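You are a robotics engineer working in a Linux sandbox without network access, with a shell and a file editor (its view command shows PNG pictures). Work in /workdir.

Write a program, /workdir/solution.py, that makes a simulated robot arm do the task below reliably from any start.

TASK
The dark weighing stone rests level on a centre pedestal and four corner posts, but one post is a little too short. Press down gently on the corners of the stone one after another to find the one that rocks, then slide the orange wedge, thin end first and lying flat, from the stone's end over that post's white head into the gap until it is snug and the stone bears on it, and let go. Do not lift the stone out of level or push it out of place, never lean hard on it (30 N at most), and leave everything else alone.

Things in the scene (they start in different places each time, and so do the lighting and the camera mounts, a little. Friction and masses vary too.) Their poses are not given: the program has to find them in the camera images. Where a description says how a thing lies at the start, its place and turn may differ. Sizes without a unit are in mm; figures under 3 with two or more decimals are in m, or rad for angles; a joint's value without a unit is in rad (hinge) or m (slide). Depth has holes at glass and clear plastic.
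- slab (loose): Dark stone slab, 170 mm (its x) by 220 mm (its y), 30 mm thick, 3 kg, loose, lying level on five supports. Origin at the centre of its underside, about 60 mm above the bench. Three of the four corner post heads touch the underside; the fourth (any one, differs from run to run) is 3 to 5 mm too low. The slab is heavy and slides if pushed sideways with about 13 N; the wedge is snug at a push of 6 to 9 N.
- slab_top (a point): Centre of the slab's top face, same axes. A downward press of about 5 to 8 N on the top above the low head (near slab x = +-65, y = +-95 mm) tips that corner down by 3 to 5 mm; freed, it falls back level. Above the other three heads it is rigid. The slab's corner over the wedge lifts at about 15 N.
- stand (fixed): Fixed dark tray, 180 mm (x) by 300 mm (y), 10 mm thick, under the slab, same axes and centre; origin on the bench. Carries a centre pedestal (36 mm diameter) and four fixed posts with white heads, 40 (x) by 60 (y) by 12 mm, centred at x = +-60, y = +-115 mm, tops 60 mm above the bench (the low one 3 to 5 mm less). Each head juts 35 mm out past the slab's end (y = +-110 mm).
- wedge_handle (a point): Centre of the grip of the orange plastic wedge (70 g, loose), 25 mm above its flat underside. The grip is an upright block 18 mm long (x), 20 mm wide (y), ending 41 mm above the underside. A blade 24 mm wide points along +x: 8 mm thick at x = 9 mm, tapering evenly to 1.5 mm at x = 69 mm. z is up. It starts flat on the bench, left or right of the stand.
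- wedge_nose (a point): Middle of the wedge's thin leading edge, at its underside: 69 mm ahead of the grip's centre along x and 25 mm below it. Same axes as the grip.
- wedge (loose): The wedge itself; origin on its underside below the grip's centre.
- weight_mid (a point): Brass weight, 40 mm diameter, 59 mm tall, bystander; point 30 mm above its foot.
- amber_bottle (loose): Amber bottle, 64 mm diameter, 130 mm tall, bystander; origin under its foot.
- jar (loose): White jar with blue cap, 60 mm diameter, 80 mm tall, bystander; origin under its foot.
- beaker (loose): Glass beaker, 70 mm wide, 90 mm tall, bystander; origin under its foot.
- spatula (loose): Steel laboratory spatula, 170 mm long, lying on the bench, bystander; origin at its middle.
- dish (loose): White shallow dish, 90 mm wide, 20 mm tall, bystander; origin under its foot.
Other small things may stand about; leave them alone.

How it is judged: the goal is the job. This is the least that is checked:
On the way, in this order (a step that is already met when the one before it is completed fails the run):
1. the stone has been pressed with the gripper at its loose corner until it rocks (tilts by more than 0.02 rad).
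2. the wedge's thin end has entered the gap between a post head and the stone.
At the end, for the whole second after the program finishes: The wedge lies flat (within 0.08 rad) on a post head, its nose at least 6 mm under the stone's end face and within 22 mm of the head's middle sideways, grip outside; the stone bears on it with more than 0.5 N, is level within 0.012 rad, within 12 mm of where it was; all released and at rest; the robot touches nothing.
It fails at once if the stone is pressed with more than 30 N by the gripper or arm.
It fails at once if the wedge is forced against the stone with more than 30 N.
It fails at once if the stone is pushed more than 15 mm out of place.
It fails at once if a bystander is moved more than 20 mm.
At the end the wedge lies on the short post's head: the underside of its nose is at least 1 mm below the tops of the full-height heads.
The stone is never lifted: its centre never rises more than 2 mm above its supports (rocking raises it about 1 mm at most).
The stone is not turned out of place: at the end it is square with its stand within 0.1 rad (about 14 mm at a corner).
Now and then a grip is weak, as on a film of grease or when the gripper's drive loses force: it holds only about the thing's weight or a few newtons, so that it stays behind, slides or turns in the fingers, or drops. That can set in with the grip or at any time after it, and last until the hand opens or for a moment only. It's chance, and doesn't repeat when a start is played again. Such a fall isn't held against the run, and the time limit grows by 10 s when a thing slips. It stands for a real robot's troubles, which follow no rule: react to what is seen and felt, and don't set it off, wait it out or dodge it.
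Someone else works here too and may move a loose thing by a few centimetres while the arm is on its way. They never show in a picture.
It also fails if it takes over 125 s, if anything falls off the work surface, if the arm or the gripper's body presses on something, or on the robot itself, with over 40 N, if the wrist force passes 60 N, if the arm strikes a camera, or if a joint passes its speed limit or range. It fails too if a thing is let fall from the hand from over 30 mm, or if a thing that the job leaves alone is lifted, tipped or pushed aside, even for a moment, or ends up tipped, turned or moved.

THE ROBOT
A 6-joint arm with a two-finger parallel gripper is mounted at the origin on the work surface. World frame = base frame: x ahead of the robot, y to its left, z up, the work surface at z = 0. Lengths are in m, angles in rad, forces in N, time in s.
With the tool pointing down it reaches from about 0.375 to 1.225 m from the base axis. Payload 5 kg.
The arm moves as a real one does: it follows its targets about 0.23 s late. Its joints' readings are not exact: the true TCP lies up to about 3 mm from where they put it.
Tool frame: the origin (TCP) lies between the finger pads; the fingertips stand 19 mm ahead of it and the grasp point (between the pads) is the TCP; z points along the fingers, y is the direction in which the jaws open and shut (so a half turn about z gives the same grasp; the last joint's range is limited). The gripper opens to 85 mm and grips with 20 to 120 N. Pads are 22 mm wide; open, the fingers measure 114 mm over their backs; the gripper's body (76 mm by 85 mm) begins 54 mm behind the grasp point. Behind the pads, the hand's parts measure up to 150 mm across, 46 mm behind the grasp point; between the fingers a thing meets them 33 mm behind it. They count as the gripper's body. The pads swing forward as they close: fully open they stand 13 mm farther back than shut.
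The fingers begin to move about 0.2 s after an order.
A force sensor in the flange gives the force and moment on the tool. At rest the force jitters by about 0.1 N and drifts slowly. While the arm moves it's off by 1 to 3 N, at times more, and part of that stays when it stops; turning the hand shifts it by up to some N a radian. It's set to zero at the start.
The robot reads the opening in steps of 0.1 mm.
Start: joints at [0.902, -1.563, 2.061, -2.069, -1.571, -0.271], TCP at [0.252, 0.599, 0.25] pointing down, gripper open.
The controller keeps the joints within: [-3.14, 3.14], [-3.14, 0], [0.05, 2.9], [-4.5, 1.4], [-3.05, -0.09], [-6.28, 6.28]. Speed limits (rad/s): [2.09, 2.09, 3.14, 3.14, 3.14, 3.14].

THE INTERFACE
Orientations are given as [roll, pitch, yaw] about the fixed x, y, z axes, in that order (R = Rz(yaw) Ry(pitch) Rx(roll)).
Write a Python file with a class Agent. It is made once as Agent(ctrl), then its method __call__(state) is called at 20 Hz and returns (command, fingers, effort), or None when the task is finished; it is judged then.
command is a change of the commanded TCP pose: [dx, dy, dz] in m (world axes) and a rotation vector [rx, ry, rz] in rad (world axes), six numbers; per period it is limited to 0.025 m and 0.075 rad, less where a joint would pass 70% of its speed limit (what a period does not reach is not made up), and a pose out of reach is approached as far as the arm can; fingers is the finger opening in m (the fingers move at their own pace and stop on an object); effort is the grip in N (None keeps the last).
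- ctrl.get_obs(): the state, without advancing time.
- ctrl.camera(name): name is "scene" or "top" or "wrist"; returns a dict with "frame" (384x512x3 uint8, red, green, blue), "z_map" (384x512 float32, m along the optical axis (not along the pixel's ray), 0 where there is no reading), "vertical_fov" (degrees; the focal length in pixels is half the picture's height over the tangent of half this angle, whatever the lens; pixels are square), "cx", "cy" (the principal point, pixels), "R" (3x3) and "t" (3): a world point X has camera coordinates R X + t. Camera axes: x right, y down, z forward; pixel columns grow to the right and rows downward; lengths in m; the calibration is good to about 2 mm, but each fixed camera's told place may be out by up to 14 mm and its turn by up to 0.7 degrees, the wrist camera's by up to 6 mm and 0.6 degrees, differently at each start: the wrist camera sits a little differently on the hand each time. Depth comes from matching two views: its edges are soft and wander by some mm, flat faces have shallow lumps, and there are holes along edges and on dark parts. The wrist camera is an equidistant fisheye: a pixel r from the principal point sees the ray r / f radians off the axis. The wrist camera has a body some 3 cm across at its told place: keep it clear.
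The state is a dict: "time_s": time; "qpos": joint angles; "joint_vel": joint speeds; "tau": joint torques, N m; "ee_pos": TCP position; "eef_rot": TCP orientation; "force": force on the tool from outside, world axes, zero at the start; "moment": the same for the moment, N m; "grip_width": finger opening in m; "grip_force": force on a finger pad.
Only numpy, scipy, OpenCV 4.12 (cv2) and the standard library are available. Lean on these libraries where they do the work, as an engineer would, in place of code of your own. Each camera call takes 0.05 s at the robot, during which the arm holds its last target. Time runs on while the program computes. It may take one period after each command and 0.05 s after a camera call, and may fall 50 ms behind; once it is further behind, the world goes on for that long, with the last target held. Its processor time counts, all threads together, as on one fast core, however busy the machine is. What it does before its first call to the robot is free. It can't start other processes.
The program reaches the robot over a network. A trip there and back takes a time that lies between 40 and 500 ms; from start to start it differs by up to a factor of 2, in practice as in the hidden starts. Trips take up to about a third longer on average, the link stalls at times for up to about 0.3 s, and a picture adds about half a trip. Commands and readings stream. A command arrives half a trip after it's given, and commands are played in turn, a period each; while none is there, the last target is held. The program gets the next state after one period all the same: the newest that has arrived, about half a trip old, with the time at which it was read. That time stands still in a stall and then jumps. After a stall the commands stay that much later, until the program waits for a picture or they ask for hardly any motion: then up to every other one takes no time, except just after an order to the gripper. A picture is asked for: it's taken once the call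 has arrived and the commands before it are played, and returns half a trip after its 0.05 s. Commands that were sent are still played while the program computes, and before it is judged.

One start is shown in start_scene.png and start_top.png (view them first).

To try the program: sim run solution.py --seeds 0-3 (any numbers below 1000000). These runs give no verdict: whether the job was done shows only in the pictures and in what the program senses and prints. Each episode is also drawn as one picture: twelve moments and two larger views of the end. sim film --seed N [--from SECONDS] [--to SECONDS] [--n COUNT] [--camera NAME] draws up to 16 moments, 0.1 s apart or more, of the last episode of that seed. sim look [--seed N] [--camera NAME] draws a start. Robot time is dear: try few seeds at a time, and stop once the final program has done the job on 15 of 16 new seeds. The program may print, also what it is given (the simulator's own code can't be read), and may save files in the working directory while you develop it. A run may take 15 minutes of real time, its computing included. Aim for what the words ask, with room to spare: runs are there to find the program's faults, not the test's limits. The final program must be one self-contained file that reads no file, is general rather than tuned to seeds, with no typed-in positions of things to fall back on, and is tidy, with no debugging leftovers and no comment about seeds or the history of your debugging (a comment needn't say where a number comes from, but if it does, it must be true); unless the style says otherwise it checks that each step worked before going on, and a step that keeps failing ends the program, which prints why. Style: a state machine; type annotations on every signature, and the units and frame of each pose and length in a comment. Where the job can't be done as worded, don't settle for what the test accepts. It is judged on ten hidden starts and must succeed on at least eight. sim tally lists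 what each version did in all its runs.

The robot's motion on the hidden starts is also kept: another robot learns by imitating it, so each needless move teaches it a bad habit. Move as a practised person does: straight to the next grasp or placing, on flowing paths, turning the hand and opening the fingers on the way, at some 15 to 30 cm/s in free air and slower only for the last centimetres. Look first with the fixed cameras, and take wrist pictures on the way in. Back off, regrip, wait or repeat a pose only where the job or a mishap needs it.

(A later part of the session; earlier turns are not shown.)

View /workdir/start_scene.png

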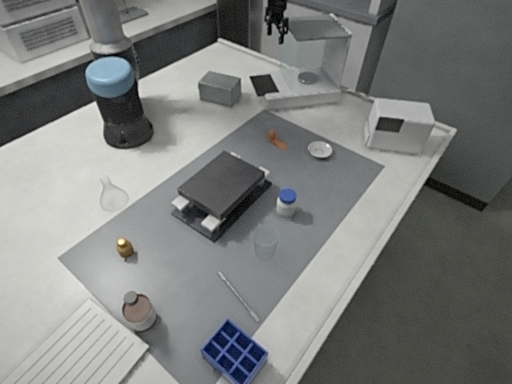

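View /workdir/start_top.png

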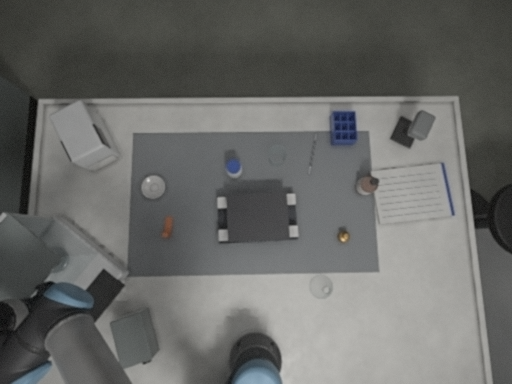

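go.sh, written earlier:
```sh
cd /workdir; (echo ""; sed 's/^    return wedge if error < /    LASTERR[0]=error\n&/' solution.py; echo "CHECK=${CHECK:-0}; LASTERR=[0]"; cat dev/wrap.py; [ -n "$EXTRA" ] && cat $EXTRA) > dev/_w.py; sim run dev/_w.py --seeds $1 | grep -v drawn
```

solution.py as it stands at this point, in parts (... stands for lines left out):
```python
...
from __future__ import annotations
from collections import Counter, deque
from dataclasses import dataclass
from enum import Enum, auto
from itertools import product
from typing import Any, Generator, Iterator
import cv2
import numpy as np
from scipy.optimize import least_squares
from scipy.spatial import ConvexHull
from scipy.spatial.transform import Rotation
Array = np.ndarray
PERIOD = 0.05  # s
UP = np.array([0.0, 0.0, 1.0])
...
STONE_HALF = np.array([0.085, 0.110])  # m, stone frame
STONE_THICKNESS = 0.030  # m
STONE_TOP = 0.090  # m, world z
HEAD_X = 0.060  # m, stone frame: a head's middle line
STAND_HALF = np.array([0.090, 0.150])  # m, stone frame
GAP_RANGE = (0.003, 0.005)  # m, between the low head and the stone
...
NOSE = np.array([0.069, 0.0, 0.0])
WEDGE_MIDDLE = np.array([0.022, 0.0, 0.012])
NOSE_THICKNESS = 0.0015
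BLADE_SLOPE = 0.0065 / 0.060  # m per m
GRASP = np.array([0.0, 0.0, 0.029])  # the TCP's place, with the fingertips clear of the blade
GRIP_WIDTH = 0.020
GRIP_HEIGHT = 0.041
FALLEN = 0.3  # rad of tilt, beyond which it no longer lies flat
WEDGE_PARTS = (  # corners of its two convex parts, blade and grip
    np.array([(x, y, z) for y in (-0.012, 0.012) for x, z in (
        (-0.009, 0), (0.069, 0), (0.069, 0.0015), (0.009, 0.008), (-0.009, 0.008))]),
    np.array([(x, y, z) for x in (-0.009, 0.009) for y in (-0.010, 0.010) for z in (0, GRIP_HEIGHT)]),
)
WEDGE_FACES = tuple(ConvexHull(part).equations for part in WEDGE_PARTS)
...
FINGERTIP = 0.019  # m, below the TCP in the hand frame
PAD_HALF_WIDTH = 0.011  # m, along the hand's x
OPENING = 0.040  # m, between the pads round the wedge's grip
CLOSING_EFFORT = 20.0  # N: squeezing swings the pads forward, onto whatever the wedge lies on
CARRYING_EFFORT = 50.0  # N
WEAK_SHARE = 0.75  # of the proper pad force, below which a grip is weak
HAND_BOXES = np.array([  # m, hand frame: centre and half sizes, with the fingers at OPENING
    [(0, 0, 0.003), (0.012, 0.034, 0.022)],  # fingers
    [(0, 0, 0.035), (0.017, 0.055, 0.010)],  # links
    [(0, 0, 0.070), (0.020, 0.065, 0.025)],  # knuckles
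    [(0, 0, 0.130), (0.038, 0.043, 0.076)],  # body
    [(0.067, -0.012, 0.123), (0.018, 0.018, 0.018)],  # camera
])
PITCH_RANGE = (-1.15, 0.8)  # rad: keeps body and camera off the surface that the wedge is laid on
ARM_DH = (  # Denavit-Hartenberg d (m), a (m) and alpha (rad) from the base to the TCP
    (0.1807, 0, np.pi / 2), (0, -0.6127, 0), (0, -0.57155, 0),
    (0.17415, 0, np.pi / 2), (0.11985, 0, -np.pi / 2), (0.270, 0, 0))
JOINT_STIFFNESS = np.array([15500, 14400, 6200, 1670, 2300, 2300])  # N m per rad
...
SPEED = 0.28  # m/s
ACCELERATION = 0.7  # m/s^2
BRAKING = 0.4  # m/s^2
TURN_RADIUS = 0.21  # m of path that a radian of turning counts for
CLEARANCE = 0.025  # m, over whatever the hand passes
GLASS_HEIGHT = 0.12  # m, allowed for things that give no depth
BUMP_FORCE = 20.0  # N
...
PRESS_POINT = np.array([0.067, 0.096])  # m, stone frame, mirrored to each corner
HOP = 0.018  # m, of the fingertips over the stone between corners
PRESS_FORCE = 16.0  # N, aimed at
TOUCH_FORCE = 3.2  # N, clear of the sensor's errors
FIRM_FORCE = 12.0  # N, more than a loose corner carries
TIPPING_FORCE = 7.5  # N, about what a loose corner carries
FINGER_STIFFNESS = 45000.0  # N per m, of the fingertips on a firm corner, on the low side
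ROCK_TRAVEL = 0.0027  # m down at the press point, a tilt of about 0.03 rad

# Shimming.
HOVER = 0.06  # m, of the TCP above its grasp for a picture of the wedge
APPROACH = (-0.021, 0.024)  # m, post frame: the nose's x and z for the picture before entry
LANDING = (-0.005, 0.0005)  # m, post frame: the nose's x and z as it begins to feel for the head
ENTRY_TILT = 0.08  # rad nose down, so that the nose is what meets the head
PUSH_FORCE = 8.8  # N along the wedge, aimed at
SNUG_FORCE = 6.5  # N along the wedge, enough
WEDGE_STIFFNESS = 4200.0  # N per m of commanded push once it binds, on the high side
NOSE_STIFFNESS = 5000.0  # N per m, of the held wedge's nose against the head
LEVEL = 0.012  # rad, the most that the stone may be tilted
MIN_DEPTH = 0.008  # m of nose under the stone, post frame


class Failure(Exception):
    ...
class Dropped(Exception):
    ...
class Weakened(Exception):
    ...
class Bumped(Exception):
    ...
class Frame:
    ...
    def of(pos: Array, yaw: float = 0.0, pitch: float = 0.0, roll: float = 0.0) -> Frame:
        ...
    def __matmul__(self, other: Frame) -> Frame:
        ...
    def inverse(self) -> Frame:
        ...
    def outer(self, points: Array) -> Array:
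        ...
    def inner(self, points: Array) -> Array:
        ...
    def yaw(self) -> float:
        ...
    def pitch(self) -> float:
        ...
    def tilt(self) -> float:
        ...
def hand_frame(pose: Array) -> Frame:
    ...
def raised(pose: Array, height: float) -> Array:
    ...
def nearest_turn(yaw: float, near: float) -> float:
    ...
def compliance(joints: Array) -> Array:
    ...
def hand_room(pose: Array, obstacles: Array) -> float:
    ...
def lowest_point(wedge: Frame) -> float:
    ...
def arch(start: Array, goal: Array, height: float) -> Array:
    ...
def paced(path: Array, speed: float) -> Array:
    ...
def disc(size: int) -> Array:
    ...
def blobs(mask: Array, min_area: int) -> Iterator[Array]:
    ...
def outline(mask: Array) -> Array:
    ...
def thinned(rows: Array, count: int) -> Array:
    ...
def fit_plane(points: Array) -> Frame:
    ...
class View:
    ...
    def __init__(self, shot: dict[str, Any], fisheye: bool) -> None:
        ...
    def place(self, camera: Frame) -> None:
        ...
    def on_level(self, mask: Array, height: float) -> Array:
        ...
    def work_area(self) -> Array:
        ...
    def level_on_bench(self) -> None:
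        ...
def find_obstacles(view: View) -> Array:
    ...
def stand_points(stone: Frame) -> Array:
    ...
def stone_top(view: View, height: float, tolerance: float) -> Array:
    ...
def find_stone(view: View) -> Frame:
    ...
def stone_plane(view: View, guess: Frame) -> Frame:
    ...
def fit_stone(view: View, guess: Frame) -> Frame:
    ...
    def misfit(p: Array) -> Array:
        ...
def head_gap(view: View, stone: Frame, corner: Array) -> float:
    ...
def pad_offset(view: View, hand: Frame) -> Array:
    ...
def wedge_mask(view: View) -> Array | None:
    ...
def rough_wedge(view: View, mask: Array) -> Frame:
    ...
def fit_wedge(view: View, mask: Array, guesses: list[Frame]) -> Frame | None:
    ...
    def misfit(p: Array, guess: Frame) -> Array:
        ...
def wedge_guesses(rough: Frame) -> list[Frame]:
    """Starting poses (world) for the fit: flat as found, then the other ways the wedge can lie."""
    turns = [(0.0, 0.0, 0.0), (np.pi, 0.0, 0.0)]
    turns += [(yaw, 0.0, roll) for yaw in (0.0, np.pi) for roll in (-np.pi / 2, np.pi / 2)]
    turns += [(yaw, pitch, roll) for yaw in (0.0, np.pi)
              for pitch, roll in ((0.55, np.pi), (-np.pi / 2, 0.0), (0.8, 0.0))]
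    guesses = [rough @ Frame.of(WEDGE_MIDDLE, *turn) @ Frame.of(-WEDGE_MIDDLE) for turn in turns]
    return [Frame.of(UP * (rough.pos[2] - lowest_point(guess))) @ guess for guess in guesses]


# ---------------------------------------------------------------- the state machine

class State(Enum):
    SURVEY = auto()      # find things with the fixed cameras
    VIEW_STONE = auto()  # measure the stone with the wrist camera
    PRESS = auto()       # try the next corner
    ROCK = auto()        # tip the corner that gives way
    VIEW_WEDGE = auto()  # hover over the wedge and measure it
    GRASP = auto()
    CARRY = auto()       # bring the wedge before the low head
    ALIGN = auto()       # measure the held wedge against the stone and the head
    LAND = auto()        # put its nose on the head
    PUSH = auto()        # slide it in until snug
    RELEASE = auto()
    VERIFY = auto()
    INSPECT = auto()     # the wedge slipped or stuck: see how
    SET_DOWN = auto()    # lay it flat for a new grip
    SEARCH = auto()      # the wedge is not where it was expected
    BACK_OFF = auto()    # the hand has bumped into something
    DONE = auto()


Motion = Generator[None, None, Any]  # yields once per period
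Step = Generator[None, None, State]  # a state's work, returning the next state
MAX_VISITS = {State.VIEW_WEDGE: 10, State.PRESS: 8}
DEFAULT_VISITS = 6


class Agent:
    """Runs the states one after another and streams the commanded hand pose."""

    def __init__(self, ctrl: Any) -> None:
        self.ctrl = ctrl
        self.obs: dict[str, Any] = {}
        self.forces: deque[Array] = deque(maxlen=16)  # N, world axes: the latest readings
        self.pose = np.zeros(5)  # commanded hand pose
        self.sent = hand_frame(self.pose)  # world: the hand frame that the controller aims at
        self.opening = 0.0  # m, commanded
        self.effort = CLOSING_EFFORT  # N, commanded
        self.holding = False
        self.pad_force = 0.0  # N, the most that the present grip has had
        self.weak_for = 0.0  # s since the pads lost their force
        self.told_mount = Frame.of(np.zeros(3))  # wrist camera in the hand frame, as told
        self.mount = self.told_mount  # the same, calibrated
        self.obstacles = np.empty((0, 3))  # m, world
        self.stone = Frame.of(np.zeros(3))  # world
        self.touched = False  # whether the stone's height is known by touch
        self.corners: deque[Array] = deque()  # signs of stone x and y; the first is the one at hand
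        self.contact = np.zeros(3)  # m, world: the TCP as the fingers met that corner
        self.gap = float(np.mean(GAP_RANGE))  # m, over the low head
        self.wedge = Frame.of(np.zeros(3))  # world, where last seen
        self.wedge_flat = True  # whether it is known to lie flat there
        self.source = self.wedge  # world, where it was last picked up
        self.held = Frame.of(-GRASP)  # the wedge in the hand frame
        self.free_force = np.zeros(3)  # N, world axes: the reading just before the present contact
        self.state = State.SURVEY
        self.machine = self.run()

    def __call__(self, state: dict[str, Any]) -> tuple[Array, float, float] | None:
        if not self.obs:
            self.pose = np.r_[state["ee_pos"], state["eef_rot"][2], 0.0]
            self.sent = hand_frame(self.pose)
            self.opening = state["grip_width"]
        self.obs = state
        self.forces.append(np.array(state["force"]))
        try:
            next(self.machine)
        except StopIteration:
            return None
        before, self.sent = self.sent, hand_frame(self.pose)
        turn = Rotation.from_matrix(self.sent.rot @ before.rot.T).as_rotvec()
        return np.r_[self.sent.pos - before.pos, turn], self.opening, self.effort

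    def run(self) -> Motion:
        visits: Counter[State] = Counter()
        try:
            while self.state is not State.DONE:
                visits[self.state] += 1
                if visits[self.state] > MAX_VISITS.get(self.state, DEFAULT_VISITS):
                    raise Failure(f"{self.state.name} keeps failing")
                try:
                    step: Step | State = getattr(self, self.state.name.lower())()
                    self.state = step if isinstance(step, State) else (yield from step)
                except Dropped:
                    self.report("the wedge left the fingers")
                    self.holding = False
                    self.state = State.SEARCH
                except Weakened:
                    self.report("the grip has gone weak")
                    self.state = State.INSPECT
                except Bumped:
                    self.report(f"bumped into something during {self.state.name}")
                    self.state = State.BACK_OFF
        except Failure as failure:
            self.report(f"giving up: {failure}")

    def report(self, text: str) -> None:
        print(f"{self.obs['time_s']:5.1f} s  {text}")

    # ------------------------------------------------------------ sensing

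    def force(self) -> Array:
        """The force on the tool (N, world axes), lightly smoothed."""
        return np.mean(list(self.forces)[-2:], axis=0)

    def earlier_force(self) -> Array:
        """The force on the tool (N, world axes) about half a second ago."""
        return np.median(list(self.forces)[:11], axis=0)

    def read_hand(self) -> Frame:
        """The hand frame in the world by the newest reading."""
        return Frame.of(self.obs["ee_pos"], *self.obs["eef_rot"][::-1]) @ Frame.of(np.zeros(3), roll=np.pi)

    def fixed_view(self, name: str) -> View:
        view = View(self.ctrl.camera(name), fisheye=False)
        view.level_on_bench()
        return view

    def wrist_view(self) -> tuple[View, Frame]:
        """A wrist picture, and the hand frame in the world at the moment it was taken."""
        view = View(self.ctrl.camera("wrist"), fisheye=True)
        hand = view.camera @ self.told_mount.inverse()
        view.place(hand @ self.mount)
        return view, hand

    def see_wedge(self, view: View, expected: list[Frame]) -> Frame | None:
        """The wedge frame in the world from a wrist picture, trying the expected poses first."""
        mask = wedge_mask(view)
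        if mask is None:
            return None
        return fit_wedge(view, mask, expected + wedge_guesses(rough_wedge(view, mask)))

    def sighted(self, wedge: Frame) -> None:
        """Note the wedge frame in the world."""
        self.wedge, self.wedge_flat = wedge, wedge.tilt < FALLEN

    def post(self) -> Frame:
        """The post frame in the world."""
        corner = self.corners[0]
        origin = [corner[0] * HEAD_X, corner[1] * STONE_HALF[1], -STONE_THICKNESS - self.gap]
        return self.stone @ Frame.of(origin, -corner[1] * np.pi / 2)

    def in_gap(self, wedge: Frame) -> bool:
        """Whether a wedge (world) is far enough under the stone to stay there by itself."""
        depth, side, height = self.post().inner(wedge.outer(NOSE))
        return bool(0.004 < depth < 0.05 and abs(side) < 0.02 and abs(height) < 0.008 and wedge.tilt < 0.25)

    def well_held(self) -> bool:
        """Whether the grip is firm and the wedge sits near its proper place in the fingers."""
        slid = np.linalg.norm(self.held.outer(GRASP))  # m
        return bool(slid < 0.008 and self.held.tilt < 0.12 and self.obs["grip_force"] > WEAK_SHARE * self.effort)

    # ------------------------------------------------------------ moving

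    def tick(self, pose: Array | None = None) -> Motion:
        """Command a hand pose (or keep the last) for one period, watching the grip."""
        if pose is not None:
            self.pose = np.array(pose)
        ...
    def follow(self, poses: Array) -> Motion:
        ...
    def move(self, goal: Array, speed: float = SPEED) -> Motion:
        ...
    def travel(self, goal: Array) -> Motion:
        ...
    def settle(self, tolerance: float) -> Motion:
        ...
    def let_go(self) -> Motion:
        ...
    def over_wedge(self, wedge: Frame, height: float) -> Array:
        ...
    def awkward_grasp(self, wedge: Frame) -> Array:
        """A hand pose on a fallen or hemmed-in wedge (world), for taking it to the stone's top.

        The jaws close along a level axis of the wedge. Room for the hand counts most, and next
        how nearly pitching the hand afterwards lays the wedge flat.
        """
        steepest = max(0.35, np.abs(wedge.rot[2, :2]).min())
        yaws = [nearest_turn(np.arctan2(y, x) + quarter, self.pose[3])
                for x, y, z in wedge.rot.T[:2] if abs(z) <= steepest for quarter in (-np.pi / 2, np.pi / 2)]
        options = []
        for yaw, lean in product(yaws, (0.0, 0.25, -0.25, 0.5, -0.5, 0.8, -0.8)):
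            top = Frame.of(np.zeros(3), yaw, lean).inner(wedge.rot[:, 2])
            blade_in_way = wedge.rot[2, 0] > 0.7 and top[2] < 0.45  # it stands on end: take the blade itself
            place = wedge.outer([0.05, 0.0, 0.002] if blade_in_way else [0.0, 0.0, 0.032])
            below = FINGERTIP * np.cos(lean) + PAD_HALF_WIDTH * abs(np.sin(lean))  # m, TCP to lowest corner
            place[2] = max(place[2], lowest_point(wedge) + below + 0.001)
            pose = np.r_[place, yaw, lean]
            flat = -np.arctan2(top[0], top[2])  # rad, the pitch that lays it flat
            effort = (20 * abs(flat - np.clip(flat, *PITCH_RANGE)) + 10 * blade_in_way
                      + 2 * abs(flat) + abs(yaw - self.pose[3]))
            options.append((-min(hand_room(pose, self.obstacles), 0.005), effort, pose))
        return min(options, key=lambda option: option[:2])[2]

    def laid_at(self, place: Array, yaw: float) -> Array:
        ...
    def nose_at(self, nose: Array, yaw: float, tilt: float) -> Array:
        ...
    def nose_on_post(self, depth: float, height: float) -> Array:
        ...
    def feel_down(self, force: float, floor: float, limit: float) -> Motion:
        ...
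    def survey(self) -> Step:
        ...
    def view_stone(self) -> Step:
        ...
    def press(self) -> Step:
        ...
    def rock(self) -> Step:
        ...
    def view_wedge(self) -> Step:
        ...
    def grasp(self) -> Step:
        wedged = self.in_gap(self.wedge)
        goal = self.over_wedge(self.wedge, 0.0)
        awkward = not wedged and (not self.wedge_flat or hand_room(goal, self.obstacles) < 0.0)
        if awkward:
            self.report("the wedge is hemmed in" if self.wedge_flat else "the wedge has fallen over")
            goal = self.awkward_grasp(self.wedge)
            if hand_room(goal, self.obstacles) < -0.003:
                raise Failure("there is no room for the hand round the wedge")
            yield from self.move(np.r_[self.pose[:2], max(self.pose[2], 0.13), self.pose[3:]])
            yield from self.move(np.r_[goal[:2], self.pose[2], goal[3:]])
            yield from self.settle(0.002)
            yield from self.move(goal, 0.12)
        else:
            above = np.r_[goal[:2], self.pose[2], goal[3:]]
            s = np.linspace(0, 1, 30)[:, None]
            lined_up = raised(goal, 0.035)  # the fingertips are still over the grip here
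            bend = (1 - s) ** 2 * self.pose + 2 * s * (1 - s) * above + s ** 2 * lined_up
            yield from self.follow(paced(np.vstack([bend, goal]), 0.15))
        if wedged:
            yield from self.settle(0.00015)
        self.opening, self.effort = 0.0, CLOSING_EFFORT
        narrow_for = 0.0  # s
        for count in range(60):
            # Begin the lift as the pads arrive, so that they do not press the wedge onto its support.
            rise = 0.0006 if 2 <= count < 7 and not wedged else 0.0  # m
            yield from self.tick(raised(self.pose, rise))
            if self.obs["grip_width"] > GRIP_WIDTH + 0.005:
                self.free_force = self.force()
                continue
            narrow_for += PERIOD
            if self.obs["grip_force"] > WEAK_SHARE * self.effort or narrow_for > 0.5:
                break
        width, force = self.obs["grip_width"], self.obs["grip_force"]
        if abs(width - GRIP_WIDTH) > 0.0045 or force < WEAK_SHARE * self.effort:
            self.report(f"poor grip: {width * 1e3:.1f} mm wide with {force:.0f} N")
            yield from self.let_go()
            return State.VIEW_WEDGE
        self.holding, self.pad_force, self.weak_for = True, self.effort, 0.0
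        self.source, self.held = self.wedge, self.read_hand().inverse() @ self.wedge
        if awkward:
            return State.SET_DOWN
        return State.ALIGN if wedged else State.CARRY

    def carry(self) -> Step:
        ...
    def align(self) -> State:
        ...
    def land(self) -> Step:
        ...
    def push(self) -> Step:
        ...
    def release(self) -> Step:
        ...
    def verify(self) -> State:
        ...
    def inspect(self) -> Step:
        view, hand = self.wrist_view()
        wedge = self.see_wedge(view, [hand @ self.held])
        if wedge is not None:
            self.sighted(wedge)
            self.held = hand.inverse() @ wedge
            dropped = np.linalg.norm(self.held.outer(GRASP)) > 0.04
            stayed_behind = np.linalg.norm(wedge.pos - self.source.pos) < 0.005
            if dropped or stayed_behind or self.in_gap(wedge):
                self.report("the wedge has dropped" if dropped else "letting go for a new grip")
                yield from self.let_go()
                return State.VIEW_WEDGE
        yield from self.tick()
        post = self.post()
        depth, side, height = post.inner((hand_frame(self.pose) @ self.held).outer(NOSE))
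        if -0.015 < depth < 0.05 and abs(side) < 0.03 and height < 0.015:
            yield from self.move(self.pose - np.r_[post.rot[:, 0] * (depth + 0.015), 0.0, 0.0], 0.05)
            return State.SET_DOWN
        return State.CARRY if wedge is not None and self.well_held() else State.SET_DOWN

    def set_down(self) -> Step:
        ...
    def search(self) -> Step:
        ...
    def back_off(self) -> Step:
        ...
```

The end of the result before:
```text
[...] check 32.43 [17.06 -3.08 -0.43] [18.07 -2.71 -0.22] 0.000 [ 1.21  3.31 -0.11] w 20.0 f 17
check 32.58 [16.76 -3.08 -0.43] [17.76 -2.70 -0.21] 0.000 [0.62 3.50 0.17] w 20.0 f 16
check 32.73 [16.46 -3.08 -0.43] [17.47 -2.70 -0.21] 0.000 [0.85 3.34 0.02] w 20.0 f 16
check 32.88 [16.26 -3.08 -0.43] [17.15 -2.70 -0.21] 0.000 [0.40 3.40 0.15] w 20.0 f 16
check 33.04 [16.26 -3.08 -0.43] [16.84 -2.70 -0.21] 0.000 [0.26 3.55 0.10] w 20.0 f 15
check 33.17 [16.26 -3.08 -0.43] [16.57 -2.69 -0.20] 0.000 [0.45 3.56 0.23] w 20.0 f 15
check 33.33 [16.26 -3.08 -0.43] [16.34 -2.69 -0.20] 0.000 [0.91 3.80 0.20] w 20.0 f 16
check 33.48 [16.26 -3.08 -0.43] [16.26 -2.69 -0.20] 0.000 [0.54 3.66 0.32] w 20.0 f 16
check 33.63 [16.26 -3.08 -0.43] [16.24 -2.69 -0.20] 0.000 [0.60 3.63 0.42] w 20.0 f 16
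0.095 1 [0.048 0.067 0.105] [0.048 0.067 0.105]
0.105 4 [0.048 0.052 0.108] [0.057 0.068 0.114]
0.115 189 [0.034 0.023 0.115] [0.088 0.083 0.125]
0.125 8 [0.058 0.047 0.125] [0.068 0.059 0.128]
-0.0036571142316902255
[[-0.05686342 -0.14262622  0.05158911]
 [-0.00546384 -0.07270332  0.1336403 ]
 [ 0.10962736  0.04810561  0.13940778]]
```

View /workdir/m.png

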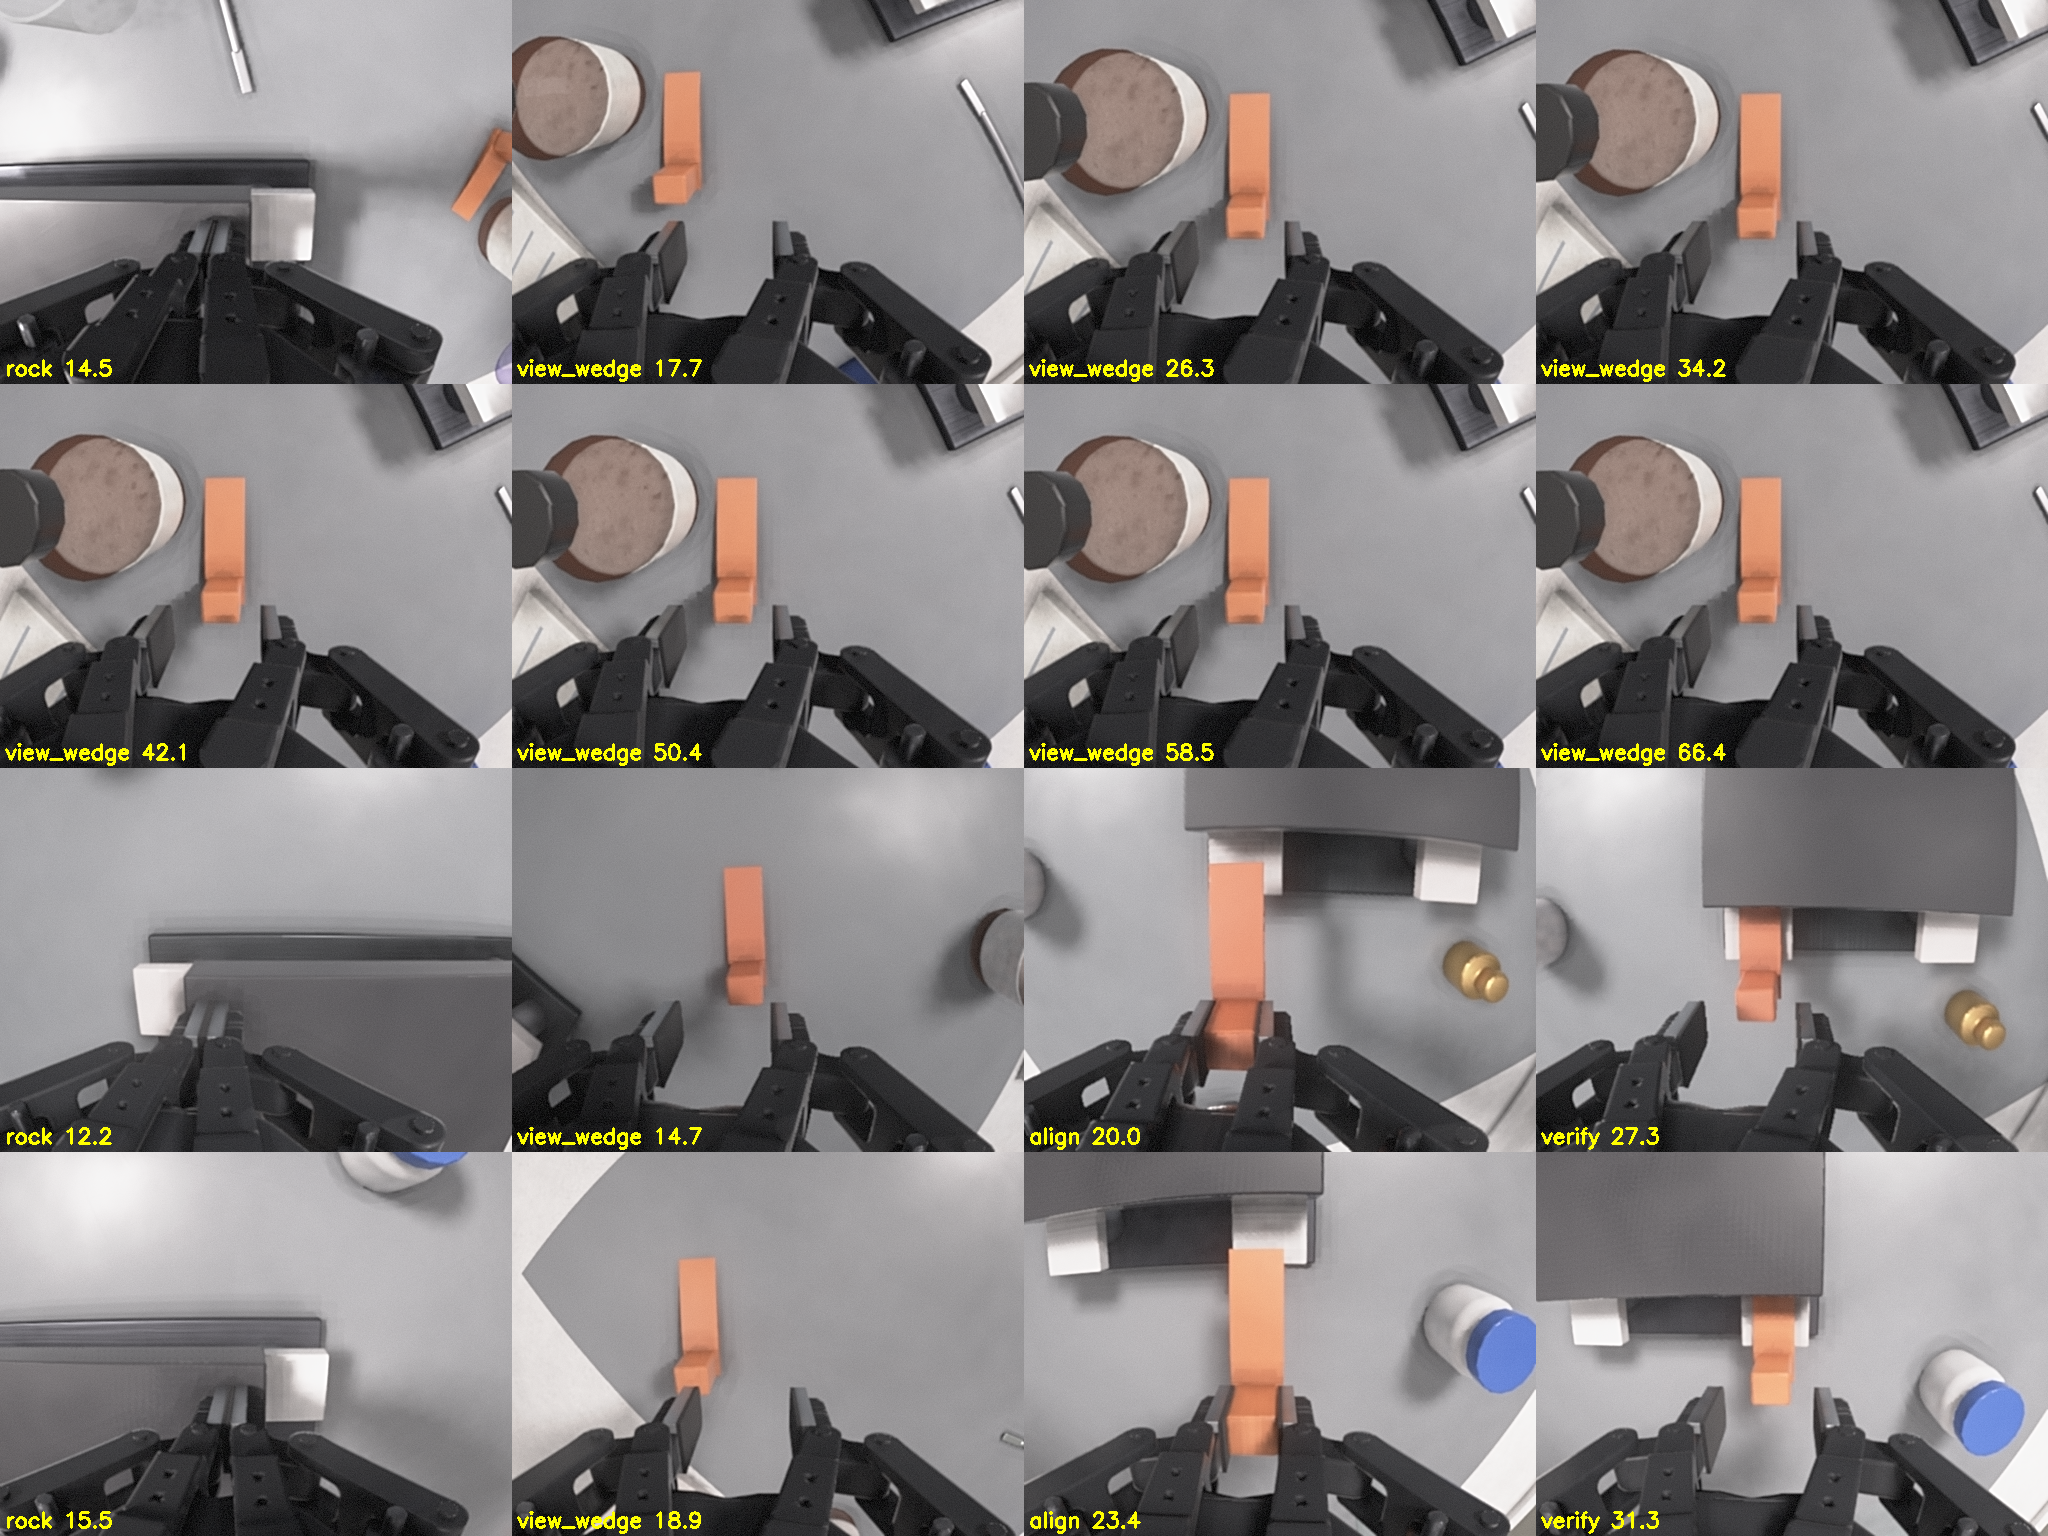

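```bash
cd /workdir; python3 - <<'E'
s=open('solution.py').read()
def rep(a,b):
    global s
    assert s.count(a)==1,(s.count(a),a)
    s=s.replace(a,b)
def between(a,b,new):
    global s
    i=s.index(a); j=s.index(b,i) if b else len(s)
    s=s[:i]+new+s[j:]
rep("PUSH_FORCE = 8.8","PUSH_FORCE = 8.5"); rep("WEDGE_STIFFNESS = 4200.0","WEDGE_STIFFNESS = 4900.0")
between("        awkward = not wedged","            yield from self.move(np.r_[self.pose[:2], max(",'''        if not wedged and (not self.wedge_flat or hand_room(goal, self.obstacles) < 0.0):
            self.report("the wedge is hemmed in" if self.wedge_flat else "the wedge has fallen over")
            goal = self.awkward_grasp(self.wedge)
            if hand_room(goal, self.obstacles) < -0.003:
                raise Failure("there is no room for the hand round the wedge")
        # Square to the wedge and upright or leaning back a little, a grasp serves for shimming.
        self.shim_grasp = bool(self.wedge_flat and np.cos(goal[3] - self.wedge.yaw) > 0.99 and -0.3 < goal[4] <= 0)
        if not self.shim_grasp:
''')
rep('''        if awkward:
            return State.SET_DOWN
''','''        self.gripped = self.held
        if not self.shim_grasp:
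            return State.SET_DOWN
''')
rep('''        self.free_force = np.zeros(3)  #''','''        self.gripped = self.held  # the same when the fingers closed
        self.shim_grasp = False  # whether the present grasp serves for shimming
        self.free_force = np.zeros(3)  #''')
between('''        """Whether the grip is firm and''',"    # ------------------------------------------------------------ moving",'''        """Whether the grip is firm and the wedge still sits about as it was grasped."""
        slip = self.gripped.inverse() @ self.held  # wedge frame
        return bool(np.linalg.norm(slip.outer(GRASP) - GRASP) < 0.007 and slip.tilt < 0.12
                    and abs(self.held.rot[2, 1]) < 0.06 and self.obs["grip_force"] > WEAK_SHARE * self.effort)

''')
between("        fits = (","        to_source",'''        fits = (self.shim_grasp and self.source.tilt < 0.1 and self.held.tilt < 0.6
                and not self.in_gap(self.source) and hand_room(goal, self.obstacles) > 0.005)
''')
rep("return State.CARRY if wedge is not None and self.well_held() else","return State.CARRY if wedge is not None and self.shim_grasp and self.well_held() else")
rep('''        """A hand pose on a fallen or hemmed-in wedge (world), for taking it to the stone's top.
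''','''        """A hand pose for grasping a fallen or hemmed-in wedge (world).
''')
open('solution.py','w').write(s)
E
CHECK=1 bash dev/go.sh 15,24,23 | grep -v "is firm"
```

```text
seed 15: ran (37.08 s)
  peaks (forces smoothed over 0.04 s; joint_speed as a share of its limit): {'wrist_N': 13.54, 'joint_speed': 0.43}
  printed:
     12.2 s  corner [1. 1.] rocks: 6.8 N moves it 2.6 mm [tilt 0.033]
     16.9 s  the grip has gone weak
     20.6 s  gap 3.4 mm; the wedge is pitched 0.051 rad in the fingers
     28.1 s  pushed with 6.6 N, 19.9 mm in (expected 17.2 mm) [land err 0.48]
     29.2 s  nose 19.7 mm in, -2.6 mm off the middle, wedge tilted 0.014 rad, stone 0.004 rad [fit 0.67]
     29.2 s  done
    pull-out force 2.9 N squeeze [-0.1 -0.2  1.1]
    1799215608835761910.pkl mount [-1.4 -5.  -3.2] stone z 91.2
    {'survey': 0, 'view_stone': 3.3, 'press': 15.6, 'rock': 5.9, 'view_wedge': 10.3, 'grasp': 4.3, 'carry': 5.2, 'inspect': 0, 'land': 2.5, 'push': 6.2, 'release': 8.0, 'check': 3.3} min r 0.429 q3 2.51
seed 24: ran (39.13 s, 0.47 s of it while the program computed)
  peaks (forces smoothed over 0.04 s; joint_speed as a share of its limit): {'wrist_N': 13.86, 'joint_speed': 0.43}; upsets: ['wedge was moved 35 mm at 12.0 s']
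  printed:
     14.5 s  corner [ 1. -1.] rocks: 7.0 N moves it 2.5 mm [tilt 0.031]
     17.7 s  the wedge is hemmed in
     22.4 s  gap 3.0 mm; the wedge is pitched 0.261 rad in the fingers
     30.1 s  pushed with 6.6 N, 18.4 mm in (expected 13.8 mm) [land err 0.42]
     31.5 s  nose 18.5 mm in, 0.2 mm off the middle, wedge tilted 0.020 rad, stone 0.005 rad [fit 0.66]
     31.5 s  done
    pull-out force 4.7 N squeeze [ 0.9 -0.   0.1]
    1799215608685475169.pkl mount [-4.  -3.7  0.9] stone z 90.8
    {'survey': 0, 'view_stone': 5.1, 'press': 14.6, 'rock': 5.5, 'view_wedge': 9.9, 'grasp': 2.2, 'carry': 3.7, 'land': 1.9, 'push': 5.8, 'release': 8.2, 'check': 5.8} min r 0.467 q3 2.43
seed 23: ran (34.79 s)
  peaks (forces smoothed over 0.04 s; joint_speed as a share of its limit): {'wrist_N': 8.79, 'joint_speed': 0.3}; upsets: ['wedge was moved 27 mm at 11.9 s']
  printed:
      9.4 s  corner [-1.  1.] rocks: 5.8 N moves it 2.5 mm [tilt 0.030]
     18.3 s  gap 4.6 mm; the wedge is pitched 0.002 rad in the fingers
     25.5 s  pushed with 6.9 N, 30.1 mm in (expected 28.3 mm) [land err -0.04]
     26.8 s  nose 30.4 mm in, -2.3 mm off the middle, wedge tilted 0.016 rad, stone 0.004 rad [fit 0.65]
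     26.8 s  done
    pull-out force 6.8 N squeeze [ 1.1  0.1 -0. ]
    1799215605802198621.pkl mount [ 1.2 -0.1 -4.5] stone z 91.1
    {'survey': 0, 'view_stone': 6.5, 'press': 5.7, 'rock': 3.6, 'view_wedge': 12.1, 'grasp': 2.9, 'carry': 4.5, 'land': 1.9, 'push': 6.3, 'release': 8.3, 'check': 6.8} min r 0.421 q3 2.56
3 run
```

```bash
cd /workdir; python3 - <<'E'
import ast,re
src=open('solution.py').read();t=ast.parse(src)
for n in ast.walk(t):
    if isinstance(n,ast.FunctionDef):
        if n.returns is None or any(a.annotation is None for a in n.args.args if a.arg!='self'):print('unannotated',n.name)
names=[n.name for n in ast.walk(t) if isinstance(n,(ast.FunctionDef,ast.ClassDef))]+re.findall(r'^([A-Z_]+) =',src,re.M)+[a.name for n in ast.walk(t) if isinstance(n,ast.ImportFrom) for a in n.names]
print([n for n in names if len(re.findall(r'\b'+n+r'\b',src,re.I))<2], max(map(len,src.splitlines())),len(src.splitlines()))
E
sed -n 1,105p solution.py; sim run solution.py --seeds 100-107 | grep -v "is firm"
```

```text
['Agent', '__matmul__', '__call__', 'annotations'] 116 1082
"""Find the rocking corner of a weighing stone and shim it with a wedge.

Units are m, rad, N and s throughout. Frames:
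  world  the robot's base: x ahead, y left, z up, the bench at z = 0.
  hand   at the TCP, z up along the hand, x towards the wrist camera, y across the jaws
         (the tool frame turned half a turn about x).
  stone  at the centre of the stone's top face, x across it, y along it, z up.
  post   on the low head's top where it passes under the stone's end face, x inwards, z up.
  wedge  on the wedge's underside below the grip's centre, x towards the nose, z up.
A "hand pose" is [x, y, z, yaw, pitch]: the TCP in the world (m) and the hand's turn
Rz(yaw) Ry(pitch) (rad). A positive pitch puts the x axis nose down. Every pose held in an
array is such a hand pose; every other pose is a Frame, in the world unless noted.
"""
from __future__ import annotations

from collections import Counter, deque
from dataclasses import dataclass
from enum import Enum, auto
from itertools import product
from typing import Any, Generator, Iterator

import cv2
import numpy as np
from scipy.optimize import least_squares
from scipy.spatial import ConvexHull
from scipy.spatial.transform import Rotation

Array = np.ndarray
PERIOD = 0.05  # s
UP = np.array([0.0, 0.0, 1.0])

# The stone and its stand.
STONE_HALF = np.array([0.085, 0.110])  # m, stone frame
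STONE_THICKNESS = 0.030  # m
STONE_TOP = 0.090  # m, world z
HEAD_X = 0.060  # m, stone frame: a head's middle line
STAND_HALF = np.array([0.090, 0.150])  # m, stone frame
GAP_RANGE = (0.003, 0.005)  # m, between the low head and the stone

# The wedge, all in m in the wedge frame.
NOSE = np.array([0.069, 0.0, 0.0])
WEDGE_MIDDLE = np.array([0.022, 0.0, 0.012])
NOSE_THICKNESS = 0.0015
BLADE_SLOPE = 0.0065 / 0.060  # m per m
GRASP = np.array([0.0, 0.0, 0.029])  # the TCP's place, with the fingertips clear of the blade
GRIP_WIDTH = 0.020
GRIP_HEIGHT = 0.041
FALLEN = 0.3  # rad of tilt, beyond which it no longer lies flat
WEDGE_PARTS = (  # corners of its two convex parts, blade and grip
    np.array([(x, y, z) for y in (-0.012, 0.012) for x, z in (
        (-0.009, 0), (0.069, 0), (0.069, 0.0015), (0.009, 0.008), (-0.009, 0.008))]),
    np.array([(x, y, z) for x in (-0.009, 0.009) for y in (-0.010, 0.010) for z in (0, GRIP_HEIGHT)]),
)
WEDGE_FACES = tuple(ConvexHull(part).equations for part in WEDGE_PARTS)

# The robot.
FINGERTIP = 0.019  # m, below the TCP in the hand frame
PAD_HALF_WIDTH = 0.011  # m, along the hand's x
OPENING = 0.040  # m, between the pads round the wedge's grip
CLOSING_EFFORT = 20.0  # N: squeezing swings the pads forward, onto whatever the wedge lies on
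CARRYING_EFFORT = 50.0  # N
WEAK_SHARE = 0.75  # of the proper pad force, below which a grip is weak
HAND_BOXES = np.array([  # m, hand frame: centre and half sizes, with the fingers at OPENING
    [(0, 0, 0.003), (0.012, 0.034, 0.022)],  # fingers
    [(0, 0, 0.035), (0.017, 0.055, 0.010)],  # links
    [(0, 0, 0.070), (0.020, 0.065, 0.025)],  # knuckles
    [(0, 0, 0.130), (0.038, 0.043, 0.076)],  # body
    [(0.067, -0.012, 0.123), (0.018, 0.018, 0.018)],  # camera
])
PITCH_RANGE = (-1.15, 0.8)  # rad: keeps body and camera off the surface that the wedge is laid on
ARM_DH = (  # Denavit-Hartenberg d (m), a (m) and alpha (rad) from the base to the TCP
    (0.1807, 0, np.pi / 2), (0, -0.6127, 0), (0, -0.57155, 0),
    (0.17415, 0, np.pi / 2), (0.11985, 0, -np.pi / 2), (0.270, 0, 0))
JOINT_STIFFNESS = np.array([15500, 14400, 6200, 1670, 2300, 2300])  # N m per rad

# Free motion.
SPEED = 0.28  # m/s
ACCELERATION = 0.7  # m/s^2
BRAKING = 0.4  # m/s^2
TURN_RADIUS = 0.21  # m of path that a radian of turning counts for
CLEARANCE = 0.025  # m, over whatever the hand passes
GLASS_HEIGHT = 0.12  # m, allowed for things that give no depth
BUMP_FORCE = 20.0  # N

# Pressing.
PRESS_POINT = np.array([0.067, 0.096])  # m, stone frame, mirrored to each corner
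HOP = 0.018  # m, of the fingertips over the stone between corners
PRESS_FORCE = 16.0  # N, aimed at
TOUCH_FORCE = 3.2  # N, clear of the sensor's errors
FIRM_FORCE = 12.0  # N, more than a loose corner carries
TIPPING_FORCE = 7.5  # N, about what a loose corner carries
FINGER_STIFFNESS = 45000.0  # N per m, of the fingertips on a firm corner, on the low side
ROCK_TRAVEL = 0.0027  # m down at the press point, a tilt of about 0.03 rad

# Shimming.
HOVER = 0.06  # m, of the TCP above its grasp for a picture of the wedge
APPROACH = (-0.021, 0.024)  # m, post frame: the nose's x and z for the picture before entry
LANDING = (-0.005, 0.0005)  # m, post frame: the nose's x and z as it begins to feel for the head
ENTRY_TILT = 0.08  # rad nose down, so that the nose is what meets the head
PUSH_FORCE = 8.5  # N along the wedge, aimed at
SNUG_FORCE = 6.5  # N along the wedge, enough
WEDGE_STIFFNESS = 4900.0  # N per m of commanded push once it binds, on the high side
NOSE_STIFFNESS = 5000.0  # N per m, of the held wedge's nose against the head
LEVEL = 0.012  # rad, the most that the stone may be tilted
MIN_DEPTH = 0.008  # m of nose under the stone, post frame
seed 100: ran (28.04 s)
  peaks (forces smoothed over 0.04 s; joint_speed as a share of its limit): {'wrist_N': 8.42, 'joint_speed': 0.36}
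  printed:
     10.0 s  corner [-1.  1.] rocks: 6.3 N moves it 2.5 mm
     17.6 s  gap 3.3 mm; the wedge is pitched -0.000 rad in the fingers
     24.8 s  pushed with 6.8 N, 19.3 mm in (expected 16.9 mm)
     26.1 s  nose 19.1 mm in, -1.8 mm off the middle, wedge tilted 0.010 rad, stone 0.005 rad
     26.1 s  done
seed 101: ran (37.07 s)
  peaks (forces smoothed over 0.04 s; joint_speed as a share of its limit): {'wrist_N': 14.11, 'joint_speed': 0.44}
  printed:
     19.1 s  corner [-1.  1.] rocks: 6.1 N moves it 2.6 mm
     24.2 s  the grip has gone weak
     26.3 s  gap 3.2 mm; the wedge is pitched 0.067 rad in the fingers
     33.8 s  pushed with 6.6 N, 18.5 mm in (expected 15.8 mm)
     35.1 s  nose 18.3 mm in, -2.0 mm off the middle, wedge tilted 0.013 rad, stone 0.007 rad
     35.1 s  done
seed 102: ran (26.87 s)
  peaks (forces smoothed over 0.04 s; joint_speed as a share of its limit): {'wrist_N': 8.46, 'joint_speed': 0.44}; upsets: ['wedge was moved 26 mm at 10.6 s']
  printed:
      9.0 s  corner [-1. -1.] rocks: 7.1 N moves it 2.5 mm
     17.8 s  gap 3.3 mm; the wedge is pitched 0.009 rad in the fingers
     23.9 s  pushed with 6.6 N, 17.6 mm in (expected 16.6 mm)
     25.1 s  nose 17.3 mm in, 0.7 mm off the middle, wedge tilted 0.012 rad, stone 0.004 rad
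     25.1 s  done
seed 103: ran (26.12 s)
  peaks (forces smoothed over 0.04 s; joint_speed as a share of its limit): {'wrist_N': 8.44, 'joint_speed': 0.27}; upsets: ['wedge was moved 18 mm at 2.7 s']
  printed:
      9.3 s  corner [-1. -1.] rocks: 6.4 N moves it 2.5 mm
     16.2 s  gap 4.2 mm; the wedge is pitched -0.002 rad in the fingers
     23.2 s  pushed with 7.0 N, 28.5 mm in (expected 25.1 mm)
     24.4 s  nose 29.0 mm in, -1.7 mm off the middle, wedge tilted 0.013 rad, stone 0.005 rad
     24.4 s  done
seed 104: ran (31.07 s, 0.36 s of it while the program computed)
  peaks (forces smoothed over 0.04 s; joint_speed as a share of its limit): {'wrist_N': 14.01, 'joint_speed': 0.34}
  printed:
     14.9 s  corner [1. 1.] rocks: 7.1 N moves it 2.5 mm
     20.8 s  gap 3.3 mm; the wedge is pitched 0.001 rad in the fingers
     28.0 s  pushed with 6.7 N, 20.6 mm in (expected 16.8 mm)
     29.2 s  nose 20.2 mm in, -0.3 mm off the middle, wedge tilted 0.007 rad, stone 0.005 rad
     29.2 s  done
seed 105: ran (33.01 s)
  peaks (forces smoothed over 0.04 s; joint_speed as a share of its limit): {'wrist_N': 14.25, 'joint_speed': 0.43}; upsets: ['wedge was moved 29 mm at 17.2 s']
  printed:
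     16.0 s  corner [1. 1.] rocks: 6.5 N moves it 2.5 mm
     22.7 s  gap 3.0 mm; the wedge is pitched 0.005 rad in the fingers
     29.8 s  pushed with 6.7 N, 18.0 mm in (expected 13.8 mm)
     31.1 s  nose 17.9 mm in, -1.9 mm off the middle, wedge tilted 0.020 rad, stone 0.005 rad
     31.1 s  done
seed 106: ran (28.48 s, 0.32 s of it while the program computed)
  peaks (forces smoothed over 0.04 s; joint_speed as a share of its limit): {'wrist_N': 7.78, 'joint_speed': 0.38}
  printed:
     10.1 s  corner [-1.  1.] rocks: 6.2 N moves it 2.6 mm
     18.1 s  gap 3.5 mm; the wedge is pitched 0.000 rad in the fingers
     24.9 s  pushed with 6.5 N, 19.5 mm in (expected 18.5 mm)
     26.2 s  nose 19.2 mm in, -0.6 mm off the middle, wedge tilted 0.008 rad, stone 0.005 rad
     26.2 s  done
seed 107: ran (25.22 s)
  peaks (forces smoothed over 0.04 s; joint_speed as a share of its limit): {'wrist_N': 8.1, 'joint_speed': 0.26}
  printed:
      9.1 s  corner [-1.  1.] rocks: 6.1 N moves it 2.5 mm
     15.5 s  gap 4.2 mm; the wedge is pitched 0.002 rad in the fingers
     22.3 s  pushed with 6.6 N, 25.9 mm in (expected 24.5 mm)
     23.5 s  nose 25.8 mm in, -0.8 mm off the middle, wedge tilted 0.017 rad, stone 0.004 rad
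     23.5 s  done
seed 100 drawn, picture: /workdir/pics/film_56_100.png
seed 101 drawn, picture: /workdir/pics/film_56_101.png
seed 102 drawn, picture: /workdir/pics/film_56_102.png
seed 103 drawn, picture: /workdir/pics/film_56_103.png
seed 104 drawn, picture: /workdir/pics/film_56_104.png
seed 105 drawn, picture: /workdir/pics/film_56_105.png
seed 106 drawn, picture: /workdir/pics/film_56_106.png
seed 107 drawn, picture: /workdir/pics/film_56_107.png
8 run
```

```bash
cd /workdir; sim run solution.py --seeds 108-115 | grep -v drawn | cut -c1-170
```

```text
seed 108: ran (30.14 s)
  peaks (forces smoothed over 0.04 s; joint_speed as a share of its limit): {'wrist_N': 13.55, 'joint_speed': 0.42}; upsets: ['wedge was moved 27 mm at 14.1 s']
  printed:
      8.7 s  corner [-1. -1.] is firm: 12.3 N moves it 0.1 mm
     12.4 s  corner [ 1. -1.] rocks: 7.4 N moves it 2.5 mm
     20.9 s  gap 3.9 mm; the wedge is pitched 0.004 rad in the fingers
     27.2 s  pushed with 6.6 N, 24.7 mm in (expected 22.2 mm)
     28.4 s  nose 24.6 mm in, 0.9 mm off the middle, wedge tilted 0.015 rad, stone 0.004 rad
     28.4 s  done
seed 109: ran (41.28 s)
  peaks (forces smoothed over 0.04 s; joint_speed as a share of its limit): {'wrist_N': 13.87, 'joint_speed': 0.45}
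  printed:
      9.7 s  corner [-1. -1.] is firm: 12.3 N moves it 0.1 mm
     12.9 s  corner [ 1. -1.] is firm: 12.1 N moves it 0.1 mm
     16.3 s  corner [1. 1.] is firm: 12.1 N moves it 0.1 mm
     20.4 s  corner [-1.  1.] rocks: 6.9 N moves it 2.5 mm
     28.4 s  gap 4.5 mm; the wedge is pitched 0.006 rad in the fingers
     38.0 s  pushed with 6.5 N, 31.1 mm in (expected 27.3 mm)
     39.3 s  nose 31.1 mm in, -2.3 mm off the middle, wedge tilted 0.016 rad, stone 0.005 rad
     39.3 s  done
seed 110: ran (28.25 s, 0.06 s of it while the program computed)
  peaks (forces smoothed over 0.04 s; joint_speed as a share of its limit): {'wrist_N': 8.87, 'joint_speed': 0.34}
  printed:
      9.8 s  corner [-1.  1.] rocks: 6.7 N moves it 2.6 mm
     18.2 s  gap 5.0 mm; the wedge is pitched 0.003 rad in the fingers
     25.1 s  pushed with 6.7 N, 32.4 mm in (expected 32.3 mm)
     26.3 s  nose 31.5 mm in, -1.5 mm off the middle, wedge tilted 0.021 rad, stone 0.004 rad
     26.3 s  done
seed 111: ran (31.3 s)
  peaks (forces smoothed over 0.04 s; joint_speed as a share of its limit): {'wrist_N': 13.95, 'joint_speed': 0.39}
  printed:
      8.6 s  corner [-1.  1.] is firm: 12.1 N moves it 0.2 mm
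     11.4 s  corner [1. 1.] is firm: 12.2 N moves it 0.2 mm
     15.2 s  corner [ 1. -1.] rocks: 6.9 N moves it 2.4 mm
     21.5 s  gap 3.1 mm; the wedge is pitched 0.007 rad in the fingers
     28.4 s  pushed with 6.6 N, 19.2 mm in (expected 15.2 mm)
     29.6 s  nose 19.6 mm in, -1.4 mm off the middle, wedge tilted 0.004 rad, stone 0.006 rad
     29.6 s  done
seed 112: ran (32.59 s)
  peaks (forces smoothed over 0.04 s; joint_speed as a share of its limit): {'wrist_N': 13.48, 'joint_speed': 0.27}
  printed:
      9.5 s  corner [-1. -1.] is firm: 12.1 N moves it 0.1 mm
     13.7 s  corner [ 1. -1.] rocks: 6.8 N moves it 2.5 mm
     22.0 s  gap 3.0 mm; the wedge is pitched -0.004 rad in the fingers
     29.4 s  pushed with 6.8 N, 18.5 mm in (expected 13.9 mm)
     30.7 s  nose 18.3 mm in, 0.8 mm off the middle, wedge tilted 0.005 rad, stone 0.005 rad
     30.7 s  done
seed 113: ran (38.33 s)
  peaks (forces smoothed over 0.04 s; joint_speed as a share of its limit): {'wrist_N': 14.02, 'joint_speed': 0.39}
  printed:
      9.5 s  corner [-1.  1.] is firm: 12.2 N moves it 0.1 mm
     12.7 s  corner [1. 1.] is firm: 12.4 N moves it 0.1 mm
     16.0 s  corner [ 1. -1.] is firm: 12.3 N moves it 0.2 mm
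     20.1 s  corner [-1. -1.] rocks: 6.1 N moves it 2.4 mm
     27.9 s  gap 4.1 mm; the wedge is pitched 0.004 rad in the fingers
     35.0 s  pushed with 6.7 N, 24.8 mm in (expected 24.1 mm)
     36.4 s  nose 24.8 mm in, -1.0 mm off the middle, wedge tilted 0.021 rad, stone 0.004 rad
     36.4 s  done
seed 114: ran (25.76 s, 0.05 s of it while the program computed)
  peaks (forces smoothed over 0.04 s; joint_speed as a share of its limit): {'wrist_N': 10.38, 'joint_speed': 0.37}
  printed:
      9.8 s  corner [-1. -1.] rocks: 5.8 N moves it 2.5 mm
     16.3 s  gap 4.3 mm; the wedge is pitched -0.003 rad in the fingers
     22.5 s  pushed with 6.8 N, 25.3 mm in (expected 25.5 mm)
     23.8 s  nose 24.7 mm in, 0.2 mm off the middle, wedge tilted 0.014 rad, stone 0.004 rad
     23.8 s  done
seed 115: ran (31.71 s, 0.36 s of it while the program computed)
  peaks (forces smoothed over 0.04 s; joint_speed as a share of its limit): {'wrist_N': 13.26, 'joint_speed': 0.31}
  printed:
      8.5 s  corner [-1.  1.] is firm: 12.2 N moves it 0.1 mm
     12.3 s  corner [1. 1.] rocks: 6.7 N moves it 2.6 mm
     20.5 s  gap 3.3 mm; the wedge is pitched 0.088 rad in the fingers
     28.4 s  pushed with 6.6 N, 22.7 mm in (expected 16.5 mm)
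     29.6 s  nose 22.8 mm in, -3.2 mm off the middle, wedge tilted 0.024 rad, stone 0.004 rad
     29.6 s  done
8 run
```

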